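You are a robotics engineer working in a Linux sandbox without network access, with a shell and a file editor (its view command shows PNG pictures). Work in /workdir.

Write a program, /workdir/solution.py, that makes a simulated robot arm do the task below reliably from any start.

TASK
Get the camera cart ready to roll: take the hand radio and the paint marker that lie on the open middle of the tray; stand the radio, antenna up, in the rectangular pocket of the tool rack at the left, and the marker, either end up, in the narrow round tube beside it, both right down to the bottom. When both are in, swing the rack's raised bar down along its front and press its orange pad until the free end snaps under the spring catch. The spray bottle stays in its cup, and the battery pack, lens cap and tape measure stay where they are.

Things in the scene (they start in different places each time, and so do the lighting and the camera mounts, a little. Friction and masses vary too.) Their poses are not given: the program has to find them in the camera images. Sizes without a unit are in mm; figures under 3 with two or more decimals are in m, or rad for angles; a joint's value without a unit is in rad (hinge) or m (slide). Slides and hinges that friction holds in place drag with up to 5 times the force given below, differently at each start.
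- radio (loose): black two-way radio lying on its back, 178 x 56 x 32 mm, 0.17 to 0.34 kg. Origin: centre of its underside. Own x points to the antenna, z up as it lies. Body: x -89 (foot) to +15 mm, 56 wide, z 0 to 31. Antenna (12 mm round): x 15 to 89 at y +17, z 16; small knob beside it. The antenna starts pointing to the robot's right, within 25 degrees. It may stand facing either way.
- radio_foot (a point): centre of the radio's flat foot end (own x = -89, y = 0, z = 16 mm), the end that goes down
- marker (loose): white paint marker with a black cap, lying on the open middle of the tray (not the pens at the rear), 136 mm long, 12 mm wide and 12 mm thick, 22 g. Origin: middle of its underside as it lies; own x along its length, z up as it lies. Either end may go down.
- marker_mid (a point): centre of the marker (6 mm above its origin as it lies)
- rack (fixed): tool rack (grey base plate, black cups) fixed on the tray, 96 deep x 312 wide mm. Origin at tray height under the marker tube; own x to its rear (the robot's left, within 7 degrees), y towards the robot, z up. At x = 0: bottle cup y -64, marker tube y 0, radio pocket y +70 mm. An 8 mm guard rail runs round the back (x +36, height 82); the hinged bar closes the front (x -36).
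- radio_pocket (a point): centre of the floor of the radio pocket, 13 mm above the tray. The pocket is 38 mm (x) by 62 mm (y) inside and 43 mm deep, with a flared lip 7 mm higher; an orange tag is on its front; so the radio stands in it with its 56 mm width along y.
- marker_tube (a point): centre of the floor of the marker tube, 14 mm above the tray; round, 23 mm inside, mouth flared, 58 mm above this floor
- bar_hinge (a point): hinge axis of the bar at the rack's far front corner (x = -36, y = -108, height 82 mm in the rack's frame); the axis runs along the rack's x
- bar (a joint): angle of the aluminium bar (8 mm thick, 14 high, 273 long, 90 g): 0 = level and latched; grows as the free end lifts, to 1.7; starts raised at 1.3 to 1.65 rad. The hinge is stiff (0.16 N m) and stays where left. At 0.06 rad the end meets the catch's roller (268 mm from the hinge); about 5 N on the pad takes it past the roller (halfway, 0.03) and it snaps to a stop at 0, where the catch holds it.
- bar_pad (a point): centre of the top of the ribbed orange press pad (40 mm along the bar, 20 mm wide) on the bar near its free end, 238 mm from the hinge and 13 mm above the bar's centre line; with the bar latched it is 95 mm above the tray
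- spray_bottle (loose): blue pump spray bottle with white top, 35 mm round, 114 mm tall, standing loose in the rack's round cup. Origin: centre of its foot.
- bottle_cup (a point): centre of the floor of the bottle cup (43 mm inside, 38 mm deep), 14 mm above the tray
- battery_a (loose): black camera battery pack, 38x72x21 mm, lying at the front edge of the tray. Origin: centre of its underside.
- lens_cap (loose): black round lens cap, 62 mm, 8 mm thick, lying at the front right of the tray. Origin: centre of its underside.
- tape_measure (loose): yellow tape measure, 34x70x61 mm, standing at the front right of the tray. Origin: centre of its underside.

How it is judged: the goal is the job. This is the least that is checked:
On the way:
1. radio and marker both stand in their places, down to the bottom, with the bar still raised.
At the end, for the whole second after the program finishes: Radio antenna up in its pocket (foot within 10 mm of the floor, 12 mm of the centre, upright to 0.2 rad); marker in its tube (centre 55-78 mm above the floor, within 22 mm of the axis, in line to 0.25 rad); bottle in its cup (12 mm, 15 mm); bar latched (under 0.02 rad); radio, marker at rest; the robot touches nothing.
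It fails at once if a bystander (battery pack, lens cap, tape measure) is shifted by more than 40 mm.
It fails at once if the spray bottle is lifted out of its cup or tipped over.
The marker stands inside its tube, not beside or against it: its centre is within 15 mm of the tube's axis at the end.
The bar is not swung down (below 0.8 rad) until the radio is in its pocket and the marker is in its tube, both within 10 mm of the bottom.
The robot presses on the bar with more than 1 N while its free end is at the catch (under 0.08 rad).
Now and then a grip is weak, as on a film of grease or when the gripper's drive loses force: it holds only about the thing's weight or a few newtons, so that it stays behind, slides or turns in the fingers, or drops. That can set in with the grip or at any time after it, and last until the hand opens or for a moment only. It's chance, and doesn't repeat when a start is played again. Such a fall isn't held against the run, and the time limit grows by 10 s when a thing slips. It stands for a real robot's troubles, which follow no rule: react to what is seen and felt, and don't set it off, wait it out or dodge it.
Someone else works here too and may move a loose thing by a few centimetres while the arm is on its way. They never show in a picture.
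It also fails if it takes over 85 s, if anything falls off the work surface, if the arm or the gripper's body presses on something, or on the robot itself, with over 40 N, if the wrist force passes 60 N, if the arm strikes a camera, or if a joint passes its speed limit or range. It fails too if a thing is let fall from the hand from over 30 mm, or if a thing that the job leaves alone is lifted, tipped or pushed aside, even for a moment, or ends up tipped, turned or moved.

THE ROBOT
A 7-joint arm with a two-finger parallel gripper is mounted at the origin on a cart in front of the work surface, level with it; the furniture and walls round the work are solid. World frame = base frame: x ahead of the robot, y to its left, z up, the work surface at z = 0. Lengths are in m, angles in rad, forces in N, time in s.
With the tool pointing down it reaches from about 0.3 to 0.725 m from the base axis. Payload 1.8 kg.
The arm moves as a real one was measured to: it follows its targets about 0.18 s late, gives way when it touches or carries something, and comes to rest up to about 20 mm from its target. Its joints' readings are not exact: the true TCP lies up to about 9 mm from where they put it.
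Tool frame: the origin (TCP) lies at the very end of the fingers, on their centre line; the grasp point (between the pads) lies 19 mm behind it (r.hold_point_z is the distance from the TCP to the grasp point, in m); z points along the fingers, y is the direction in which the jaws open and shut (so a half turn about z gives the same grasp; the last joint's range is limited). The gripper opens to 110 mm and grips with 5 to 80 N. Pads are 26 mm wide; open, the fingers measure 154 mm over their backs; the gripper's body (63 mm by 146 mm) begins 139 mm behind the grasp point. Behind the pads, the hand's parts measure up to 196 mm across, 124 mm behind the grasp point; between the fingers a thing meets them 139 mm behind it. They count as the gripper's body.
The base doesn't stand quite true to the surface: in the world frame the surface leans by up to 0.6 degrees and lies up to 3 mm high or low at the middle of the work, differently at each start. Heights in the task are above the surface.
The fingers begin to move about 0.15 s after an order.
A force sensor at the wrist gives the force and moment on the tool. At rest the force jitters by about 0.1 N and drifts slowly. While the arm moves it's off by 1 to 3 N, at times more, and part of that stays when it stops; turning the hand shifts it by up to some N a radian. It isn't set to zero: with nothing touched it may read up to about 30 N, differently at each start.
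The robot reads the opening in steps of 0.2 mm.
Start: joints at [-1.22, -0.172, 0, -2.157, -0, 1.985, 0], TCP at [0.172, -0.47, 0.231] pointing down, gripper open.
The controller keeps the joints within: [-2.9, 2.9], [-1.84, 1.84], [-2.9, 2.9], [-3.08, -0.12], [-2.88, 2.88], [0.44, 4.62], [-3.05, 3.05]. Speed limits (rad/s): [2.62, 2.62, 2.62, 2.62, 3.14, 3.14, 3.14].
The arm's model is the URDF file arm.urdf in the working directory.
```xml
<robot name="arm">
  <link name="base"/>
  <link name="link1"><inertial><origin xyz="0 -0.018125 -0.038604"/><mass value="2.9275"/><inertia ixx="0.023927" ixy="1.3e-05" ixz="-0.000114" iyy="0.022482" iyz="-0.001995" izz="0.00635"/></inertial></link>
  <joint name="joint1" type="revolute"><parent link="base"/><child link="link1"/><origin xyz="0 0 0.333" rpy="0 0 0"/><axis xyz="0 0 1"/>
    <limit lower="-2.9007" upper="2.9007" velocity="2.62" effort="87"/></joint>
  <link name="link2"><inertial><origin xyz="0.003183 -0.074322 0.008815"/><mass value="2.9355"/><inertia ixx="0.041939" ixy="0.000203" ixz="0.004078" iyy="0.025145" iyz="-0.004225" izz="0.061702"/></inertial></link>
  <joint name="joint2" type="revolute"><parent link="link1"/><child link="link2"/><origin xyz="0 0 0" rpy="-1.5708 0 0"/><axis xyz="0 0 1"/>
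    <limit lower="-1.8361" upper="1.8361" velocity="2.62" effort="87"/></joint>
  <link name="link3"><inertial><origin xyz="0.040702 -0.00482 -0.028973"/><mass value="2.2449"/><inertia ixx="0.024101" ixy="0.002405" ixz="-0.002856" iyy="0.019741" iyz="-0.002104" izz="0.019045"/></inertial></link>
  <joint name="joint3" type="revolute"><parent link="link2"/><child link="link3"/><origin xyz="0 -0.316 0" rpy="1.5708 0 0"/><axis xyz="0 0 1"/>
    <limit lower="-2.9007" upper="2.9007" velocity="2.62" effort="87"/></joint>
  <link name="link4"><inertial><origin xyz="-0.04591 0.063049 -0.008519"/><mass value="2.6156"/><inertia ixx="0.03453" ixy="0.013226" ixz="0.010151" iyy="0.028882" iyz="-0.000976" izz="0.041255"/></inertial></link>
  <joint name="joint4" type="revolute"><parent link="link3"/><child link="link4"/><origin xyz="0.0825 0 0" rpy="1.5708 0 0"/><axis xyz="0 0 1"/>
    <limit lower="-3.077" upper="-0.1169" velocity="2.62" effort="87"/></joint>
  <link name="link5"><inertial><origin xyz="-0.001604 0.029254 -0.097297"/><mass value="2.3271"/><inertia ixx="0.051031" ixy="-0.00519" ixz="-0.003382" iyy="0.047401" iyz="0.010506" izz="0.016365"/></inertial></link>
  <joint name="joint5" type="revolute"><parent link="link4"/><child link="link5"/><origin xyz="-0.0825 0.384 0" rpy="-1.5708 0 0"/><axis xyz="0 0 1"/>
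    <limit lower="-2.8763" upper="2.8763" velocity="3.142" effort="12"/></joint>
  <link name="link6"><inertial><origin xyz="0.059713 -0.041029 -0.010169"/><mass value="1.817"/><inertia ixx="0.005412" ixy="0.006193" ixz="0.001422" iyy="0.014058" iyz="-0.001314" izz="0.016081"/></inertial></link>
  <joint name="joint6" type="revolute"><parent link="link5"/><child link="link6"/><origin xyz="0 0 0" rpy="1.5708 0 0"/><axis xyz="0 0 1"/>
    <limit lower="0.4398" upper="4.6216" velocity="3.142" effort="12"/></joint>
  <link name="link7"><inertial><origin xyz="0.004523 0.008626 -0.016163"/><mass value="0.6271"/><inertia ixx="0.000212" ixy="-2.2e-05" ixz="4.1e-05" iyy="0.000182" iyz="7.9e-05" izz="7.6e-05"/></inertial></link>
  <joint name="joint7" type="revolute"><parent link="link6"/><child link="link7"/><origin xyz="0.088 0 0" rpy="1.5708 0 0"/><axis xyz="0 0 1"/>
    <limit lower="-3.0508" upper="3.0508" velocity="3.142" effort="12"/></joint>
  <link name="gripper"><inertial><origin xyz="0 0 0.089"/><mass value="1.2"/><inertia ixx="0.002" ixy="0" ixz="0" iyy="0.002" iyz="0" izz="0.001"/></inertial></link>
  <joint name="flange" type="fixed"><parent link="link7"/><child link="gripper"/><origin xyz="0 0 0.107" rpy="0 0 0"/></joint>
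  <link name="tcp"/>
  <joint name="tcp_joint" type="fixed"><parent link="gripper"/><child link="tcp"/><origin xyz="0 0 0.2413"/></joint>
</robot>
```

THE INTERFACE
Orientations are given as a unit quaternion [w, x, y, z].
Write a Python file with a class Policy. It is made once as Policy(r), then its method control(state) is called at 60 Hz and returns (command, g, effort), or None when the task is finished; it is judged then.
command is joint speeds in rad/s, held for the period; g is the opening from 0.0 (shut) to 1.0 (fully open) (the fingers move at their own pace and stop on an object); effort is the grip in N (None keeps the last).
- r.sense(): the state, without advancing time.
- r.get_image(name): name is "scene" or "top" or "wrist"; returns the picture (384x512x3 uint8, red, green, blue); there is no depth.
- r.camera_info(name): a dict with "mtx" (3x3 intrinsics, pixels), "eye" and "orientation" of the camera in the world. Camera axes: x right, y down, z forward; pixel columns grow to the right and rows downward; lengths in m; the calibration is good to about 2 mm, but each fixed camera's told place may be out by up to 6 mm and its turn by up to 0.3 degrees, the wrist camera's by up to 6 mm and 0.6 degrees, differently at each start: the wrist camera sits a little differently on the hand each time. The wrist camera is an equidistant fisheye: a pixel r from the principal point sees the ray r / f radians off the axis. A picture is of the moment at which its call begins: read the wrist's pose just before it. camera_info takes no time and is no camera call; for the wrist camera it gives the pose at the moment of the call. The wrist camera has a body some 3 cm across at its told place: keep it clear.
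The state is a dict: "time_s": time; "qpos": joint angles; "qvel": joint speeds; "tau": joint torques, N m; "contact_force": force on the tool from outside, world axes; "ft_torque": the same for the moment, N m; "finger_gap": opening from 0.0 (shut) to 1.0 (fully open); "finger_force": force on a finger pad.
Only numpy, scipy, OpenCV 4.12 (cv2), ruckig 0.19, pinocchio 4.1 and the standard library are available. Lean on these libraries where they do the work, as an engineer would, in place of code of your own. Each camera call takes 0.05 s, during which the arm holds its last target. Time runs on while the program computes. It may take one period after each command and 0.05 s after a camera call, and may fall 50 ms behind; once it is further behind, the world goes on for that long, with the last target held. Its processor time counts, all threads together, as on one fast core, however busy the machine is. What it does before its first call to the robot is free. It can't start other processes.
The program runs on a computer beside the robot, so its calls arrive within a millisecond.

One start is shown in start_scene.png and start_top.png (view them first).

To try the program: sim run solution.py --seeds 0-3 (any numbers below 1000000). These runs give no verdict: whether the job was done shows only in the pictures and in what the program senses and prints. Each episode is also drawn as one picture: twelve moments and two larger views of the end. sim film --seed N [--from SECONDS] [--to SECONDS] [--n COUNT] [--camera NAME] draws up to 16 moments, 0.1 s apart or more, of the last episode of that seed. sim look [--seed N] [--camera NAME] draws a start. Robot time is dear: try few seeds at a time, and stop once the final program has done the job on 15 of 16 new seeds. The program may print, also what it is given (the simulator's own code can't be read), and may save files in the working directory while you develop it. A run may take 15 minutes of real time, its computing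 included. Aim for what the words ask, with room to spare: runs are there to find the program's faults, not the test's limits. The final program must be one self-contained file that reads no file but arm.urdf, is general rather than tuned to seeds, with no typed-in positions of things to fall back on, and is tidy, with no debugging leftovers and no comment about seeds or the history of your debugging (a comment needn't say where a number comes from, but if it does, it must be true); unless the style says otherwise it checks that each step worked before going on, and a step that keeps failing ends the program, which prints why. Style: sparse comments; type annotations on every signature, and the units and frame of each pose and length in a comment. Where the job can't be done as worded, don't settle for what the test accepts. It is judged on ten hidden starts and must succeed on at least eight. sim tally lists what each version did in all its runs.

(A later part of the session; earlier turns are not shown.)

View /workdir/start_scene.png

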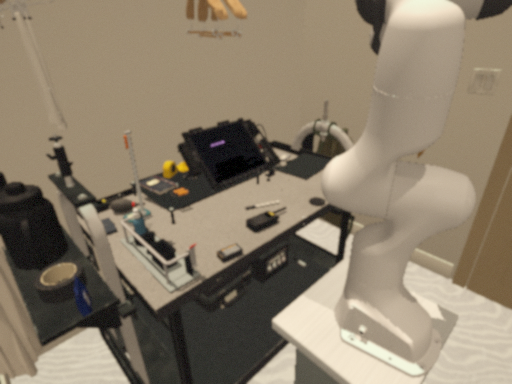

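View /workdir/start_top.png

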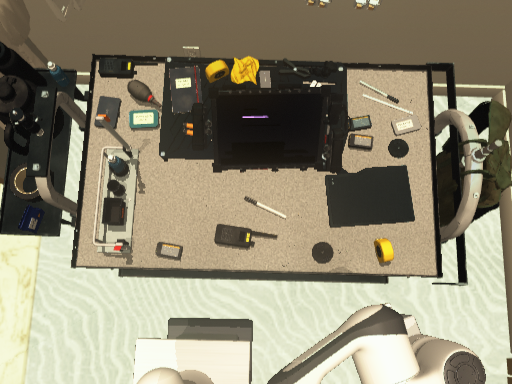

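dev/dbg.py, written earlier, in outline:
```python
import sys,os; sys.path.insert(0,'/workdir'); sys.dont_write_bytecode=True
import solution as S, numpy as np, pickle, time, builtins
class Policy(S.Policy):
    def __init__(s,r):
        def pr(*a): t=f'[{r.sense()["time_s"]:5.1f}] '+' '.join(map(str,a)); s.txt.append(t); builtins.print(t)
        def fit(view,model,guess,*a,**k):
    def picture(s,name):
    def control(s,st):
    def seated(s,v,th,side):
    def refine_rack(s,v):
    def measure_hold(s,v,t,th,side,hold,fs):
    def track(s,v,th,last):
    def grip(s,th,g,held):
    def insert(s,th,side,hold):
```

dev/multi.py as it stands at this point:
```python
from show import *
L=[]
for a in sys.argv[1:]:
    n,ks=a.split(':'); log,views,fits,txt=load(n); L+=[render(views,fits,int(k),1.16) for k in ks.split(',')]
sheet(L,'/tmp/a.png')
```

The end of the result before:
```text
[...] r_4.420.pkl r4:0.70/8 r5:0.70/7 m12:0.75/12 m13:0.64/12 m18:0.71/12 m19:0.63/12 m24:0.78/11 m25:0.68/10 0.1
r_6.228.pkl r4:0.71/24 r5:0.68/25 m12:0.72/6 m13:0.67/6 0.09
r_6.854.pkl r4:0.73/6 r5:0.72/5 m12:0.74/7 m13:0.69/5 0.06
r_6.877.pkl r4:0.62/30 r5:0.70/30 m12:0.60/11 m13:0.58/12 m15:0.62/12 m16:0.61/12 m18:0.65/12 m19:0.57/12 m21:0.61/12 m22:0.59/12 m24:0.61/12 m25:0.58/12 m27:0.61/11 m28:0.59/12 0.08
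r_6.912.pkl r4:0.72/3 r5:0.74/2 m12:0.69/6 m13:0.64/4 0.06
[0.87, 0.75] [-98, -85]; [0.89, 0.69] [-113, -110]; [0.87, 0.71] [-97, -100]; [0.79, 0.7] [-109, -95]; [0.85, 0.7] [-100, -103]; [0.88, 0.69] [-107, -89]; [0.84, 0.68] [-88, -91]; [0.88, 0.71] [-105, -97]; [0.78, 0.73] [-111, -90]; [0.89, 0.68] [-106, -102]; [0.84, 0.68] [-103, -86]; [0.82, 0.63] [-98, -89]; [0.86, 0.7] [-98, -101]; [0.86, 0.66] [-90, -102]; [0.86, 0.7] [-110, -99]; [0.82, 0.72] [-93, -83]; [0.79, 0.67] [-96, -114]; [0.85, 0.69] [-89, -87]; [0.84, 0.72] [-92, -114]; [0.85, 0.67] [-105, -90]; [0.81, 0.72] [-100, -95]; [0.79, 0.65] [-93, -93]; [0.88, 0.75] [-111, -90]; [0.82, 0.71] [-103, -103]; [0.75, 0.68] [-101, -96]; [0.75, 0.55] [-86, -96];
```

```bash
cd /workdir; cat > dev/inj.py <<'E'
import sys; sys.path.insert(0,'/workdir/dev')
import dbg, numpy as np
class Base(dbg.Policy):
    THING='radio'; AT=2.0; MODE='drop'; DUR=.3
    t0=None
    def grip(s,th,g,held):
        h=yield from super().grip(th,g,held)
        if th.name==s.THING and s.t0 is None: s.t0=s.arm.state['time_s']; s.w=g.side.width
        return h
    def control(s,st):
        c=super().control(st)
        if c is not None and s.t0 is not None and s.AT<st['time_s']-s.t0<s.AT+s.DUR and c[1]==0:
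            return (c[0],(s.w+.006)/.11,c[2]) if s.MODE=='drop' else (c[0],0.,5.)
        return c
E
cat > dev/mk.sh <<'E'
# thing at mode dur seed
f=dev/i_$1_$2_$3_$5.py
printf "import sys; sys.path.insert(0,'/workdir/dev')\nimport inj\nclass Policy(inj.Base):\n    THING='$1'; AT=$2; MODE='$3'; DUR=$4\n" > $f
echo "== $*"; sim run $f --seeds $5 | grep -v '^1 run\|printed'
E
(bash dev/mk.sh radio 2.0 drop .4 12 > /tmp/o1 & bash dev/mk.sh radio 3.2 drop .4 13 >/tmp/o2 & bash dev/mk.sh marker 2.3 drop .4 5 > /tmp/o3 & bash dev/mk.sh marker 3.3 drop .4 9 >/tmp/o4; wait); cat /tmp/o[1-4]
```

```text
== radio 2.0 drop .4 12
seed 12: ran (72.41 s, 0.23 s of it while the program computed)
  peaks (forces smoothed over 0.04 s; joint_speed as a share of its limit): {'wrist_N': 17.56, 'joint_speed': 0.64}
    [  3.8] grasp [453.1 -93.2   8.9] z [  8.8  70.2 -70.7] open 70 room 92
    [  5.7] grip [71.7  0.9 -1.7] gap 51.9 0.92 dz 0.3
    [  9.3] radio: it slipped out of the fingers
    [ 16.2] grasp [471.7  72.7  11.4] z [   0.   -0. -100.] open 70 room 74
    [ 17.9] grip [52.6 -0.2 -1.7] gap 51.4 0.94 dz 0.3
    [ 28.0] grasp [ 432.4 -118.1    9.1] z [ 12.2  69.7 -70.7] open 70 room 116
    [ 29.9] grip [71.4  0.9 -2. ] gap 51.9 0.92 dz -0.0
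    [ 35.0] rack [-4.8 -6.3 -1.7] [-1.4  0.1 -0.1] 0.98
    [ 38.7] foot [ 2.3 -1.2  0.1]
    [ 41.3] seated True [1.0]
    [ 45.4] grasp [ 527.  -210.7    4. ] z [ 14.2  69.3 -70.7] open 32 room 43
    [ 48.2] grip [86.3  0.5  3.6] gap 8.5 0.8 dz 5.6
    [ 56.9] foot [ 2.5 -0.2  3.3]
    [ 59.5] seated True [0.72]
    [ 70.7] bar 0.0028786776072453604 [1.0, 1.0, 0.0, 0.0]
    [ 70.7] done
    [ 71.0] data/r_5.371.pkl
seed 12 drawn, picture: /workdir/pics/film_46_12.png
== radio 3.2 drop .4 13
seed 13: ran (66.56 s, 0.28 s of it while the program computed)
  peaks (forces smoothed over 0.04 s; joint_speed as a share of its limit): {'wrist_N': 16.85, 'joint_speed': 0.64}; upsets: ['radio was moved 32 mm at 1.3 s']
    [  2.4] track radio [ 37.9 -19.2   3.8] [ 0.  -0.  -0.1] [0.55, 0.95]
    [  3.9] grasp [ 433.6 -104.9   11.9] z [ -0.8  70.7 -70.7] open 70 room 102
    [  5.8] grip [71.2  0.3 -1.7] gap 51.6 0.85 dz 0.3
    [ 15.7] radio: it slipped out of the fingers
    [ 20.2] track radio [ 15.2   3.5 -11.8] [ 0.   0.  -0.3] [0.98, 0.77]
    [ 22.2] grasp [499.  -62.3  16. ] z [ -6.8  70.4 -70.7] open 70 room 31
    [ 24.1] grip [70.3  0.2 -1.9] gap 52.4 0.74 dz 0.1
    [ 29.1] rack [-7.1 -0.9  0.3] [-0.5  0.6  0.3] 0.99
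    [ 32.6] foot [ 1.2 -0.9  3.4]
    [ 35.2] seated True []
    [ 39.2] grasp [ 526.6 -187.8    4. ] z [ 15.9  68.9 -70.7] open 32 room 45
    [ 42.1] grip [87.6  0.4  3.6] gap 8.5 0.76 dz 4.1
    [ 50.9] foot [ 2.5 -0.9  2.3]
    [ 53.4] seated True [0.67]
    [ 64.9] bar 0.0008343379191912538 [1.0, 1.0, 0.0, 0.0]
    [ 64.9] done
    [ 65.2] data/r_3.295.pkl
seed 13 drawn, picture: /workdir/pics/film_43_13.png
== marker 2.3 drop .4 5
seed 5: ran (64.06 s, 0.07 s of it while the program computed)
  peaks (forces smoothed over 0.04 s; joint_speed as a share of its limit): {'wrist_N': 15.85, 'joint_speed': 0.64}
    [  3.6] grasp [543.2 -78.3   9. ] z [ 19.3  68.  -70.7] open 70 room 14
    [  5.6] grip [71.2  0.8 -1.7] gap 51.9 0.88 dz 0.3
    [ 10.5] rack [-0.7 -6.4  1. ] [-1.  -0.1 -0.3] 1.0
    [ 14.1] foot [ 1.9 -1.2 -0.2]
    [ 16.7] seated True [1.0]
    [ 20.8] grasp [ 437.7 -115.3    4. ] z [ -1.2  70.7 -70.7] open 32 room 102
    [ 23.7] grip [87.7  0.7  3.8] gap 8.5 0.79 dz 3.0
    [ 27.3] marker: it slipped out of the fingers
    [ 36.0] grasp [508.1   0.    4. ] z [ 56.8  -7.8 -81.9] open 32 room 94
    [ 38.5] grip [88.1  0.3  3. ] gap 9.0 0.74 dz 5.3
    [ 48.4] foot [ 1.5 -1.1  2.9]
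    [ 51.0] seated True [0.71]
    [ 62.4] bar -0.00205632476502132 [1.0, 1.0, 0.0, 0.0]
    [ 62.4] done
    [ 62.7] data/r_3.039.pkl
seed 5 drawn, picture: /workdir/pics/film_44_5.png
== marker 3.3 drop .4 9
seed 9: ran (41.33 s, 0.16 s of it while the program computed)
  peaks (forces smoothed over 0.04 s; joint_speed as a share of its limit): {'wrist_N': 4.68, 'joint_speed': 0.64}; upsets: ['radio was moved 22 mm at 1.5 s']
    [  2.3] track radio [ 26.  -15.   -2.1] [ 0.  -0.  -0.2] [0.96, 1.0]
    [  3.7] grasp [ 518.8 -109.8   10.8] z [ 25.5  66.  -70.7] open 70 room 46
    [  5.6] grip [71.3  0.5 -1.8] gap 51.6 0.93 dz 0.2
    [ 10.6] rack [-7.3  3.4 -3.5] [-0.1  0.9 -0.3] 0.99
    [ 14.3] foot [ 2.3 -1.3  0.7]
    [ 16.9] seated True [1.0]
    [ 20.9] grasp [ 436.3 -188.8    4. ] z [  1.3  70.7 -70.7] open 32 room 108
    [ 23.9] grip [87.5  1.1  3.6] gap 8.5 0.65 dz 3.7
    [ 33.4] marker: it slipped out of the fingers
    [ 35.9] marker: it is not seen on the tray
    [ 36.9] marker: it is not seen on the tray
    [ 37.8] marker: it is not seen on the tray
    [ 38.8] marker: it is not seen on the tray
    [ 39.7] marker: it is not seen on the tray
    [ 39.7] giving up: the marker could not be stowed
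    [ 40.0] data/r_6.877.pkl
seed 9 drawn, picture: /workdir/pics/film_45_9.png
```

View /workdir/pics/film_45_9.png

```bash
cd /workdir; sim film --seed 12 --from 7.4 --to 11 --n 12;  sim film --seed 13 --from 8.8 --to 19 --n 16; python3 dev/multi.py 5.371:8,9,10 3.295:8,9,10 6.877:15,16,17
```

View /tmp/a.png

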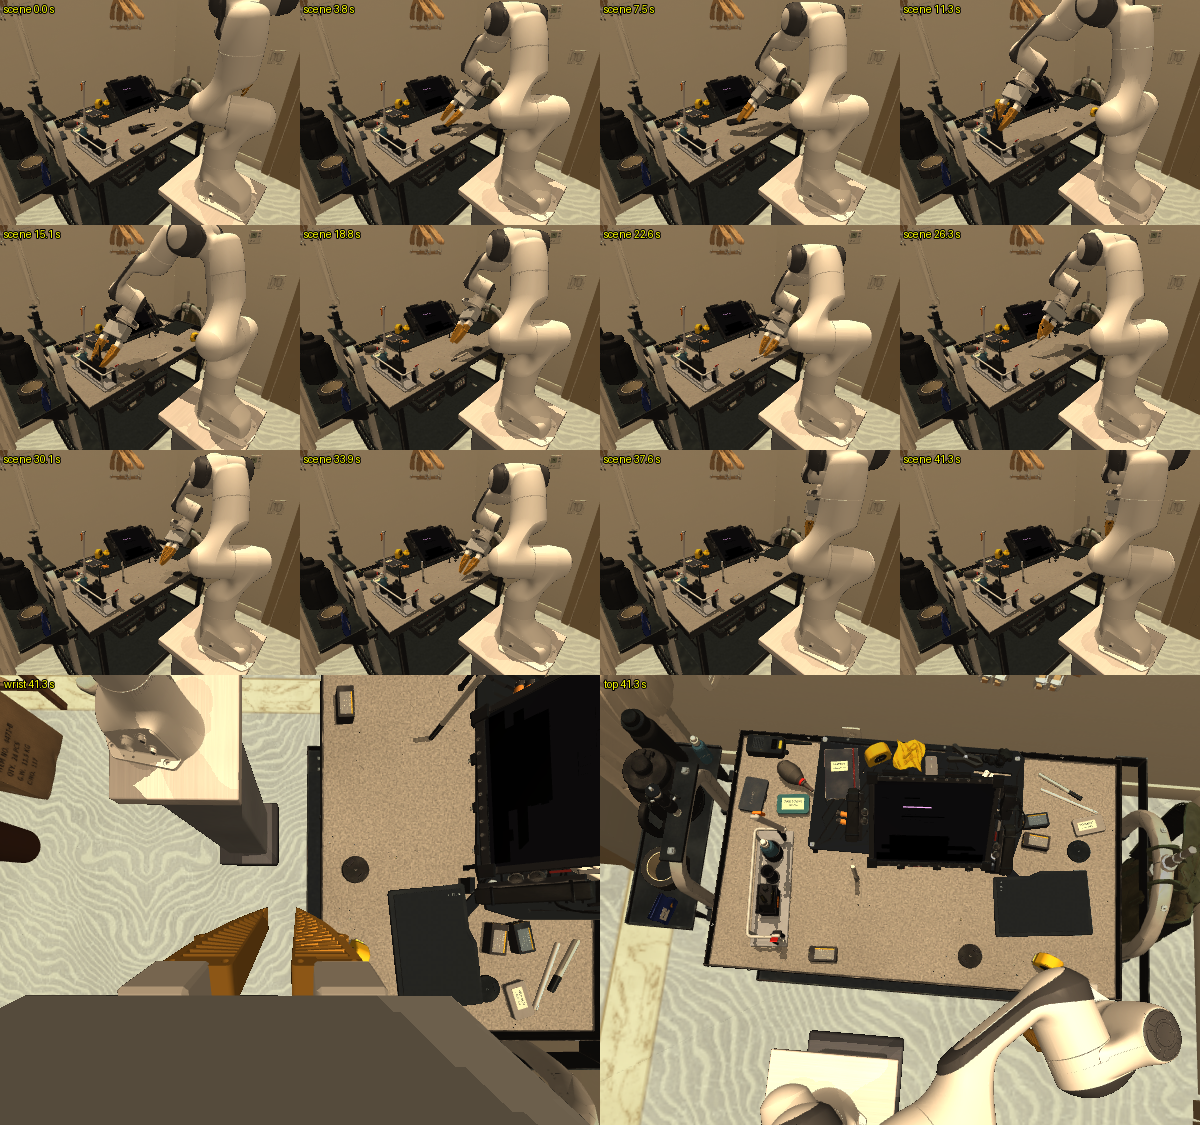

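```text
picture: /workdir/pics/part_1_12.png
picture: /workdir/pics/part_2_13.png
```

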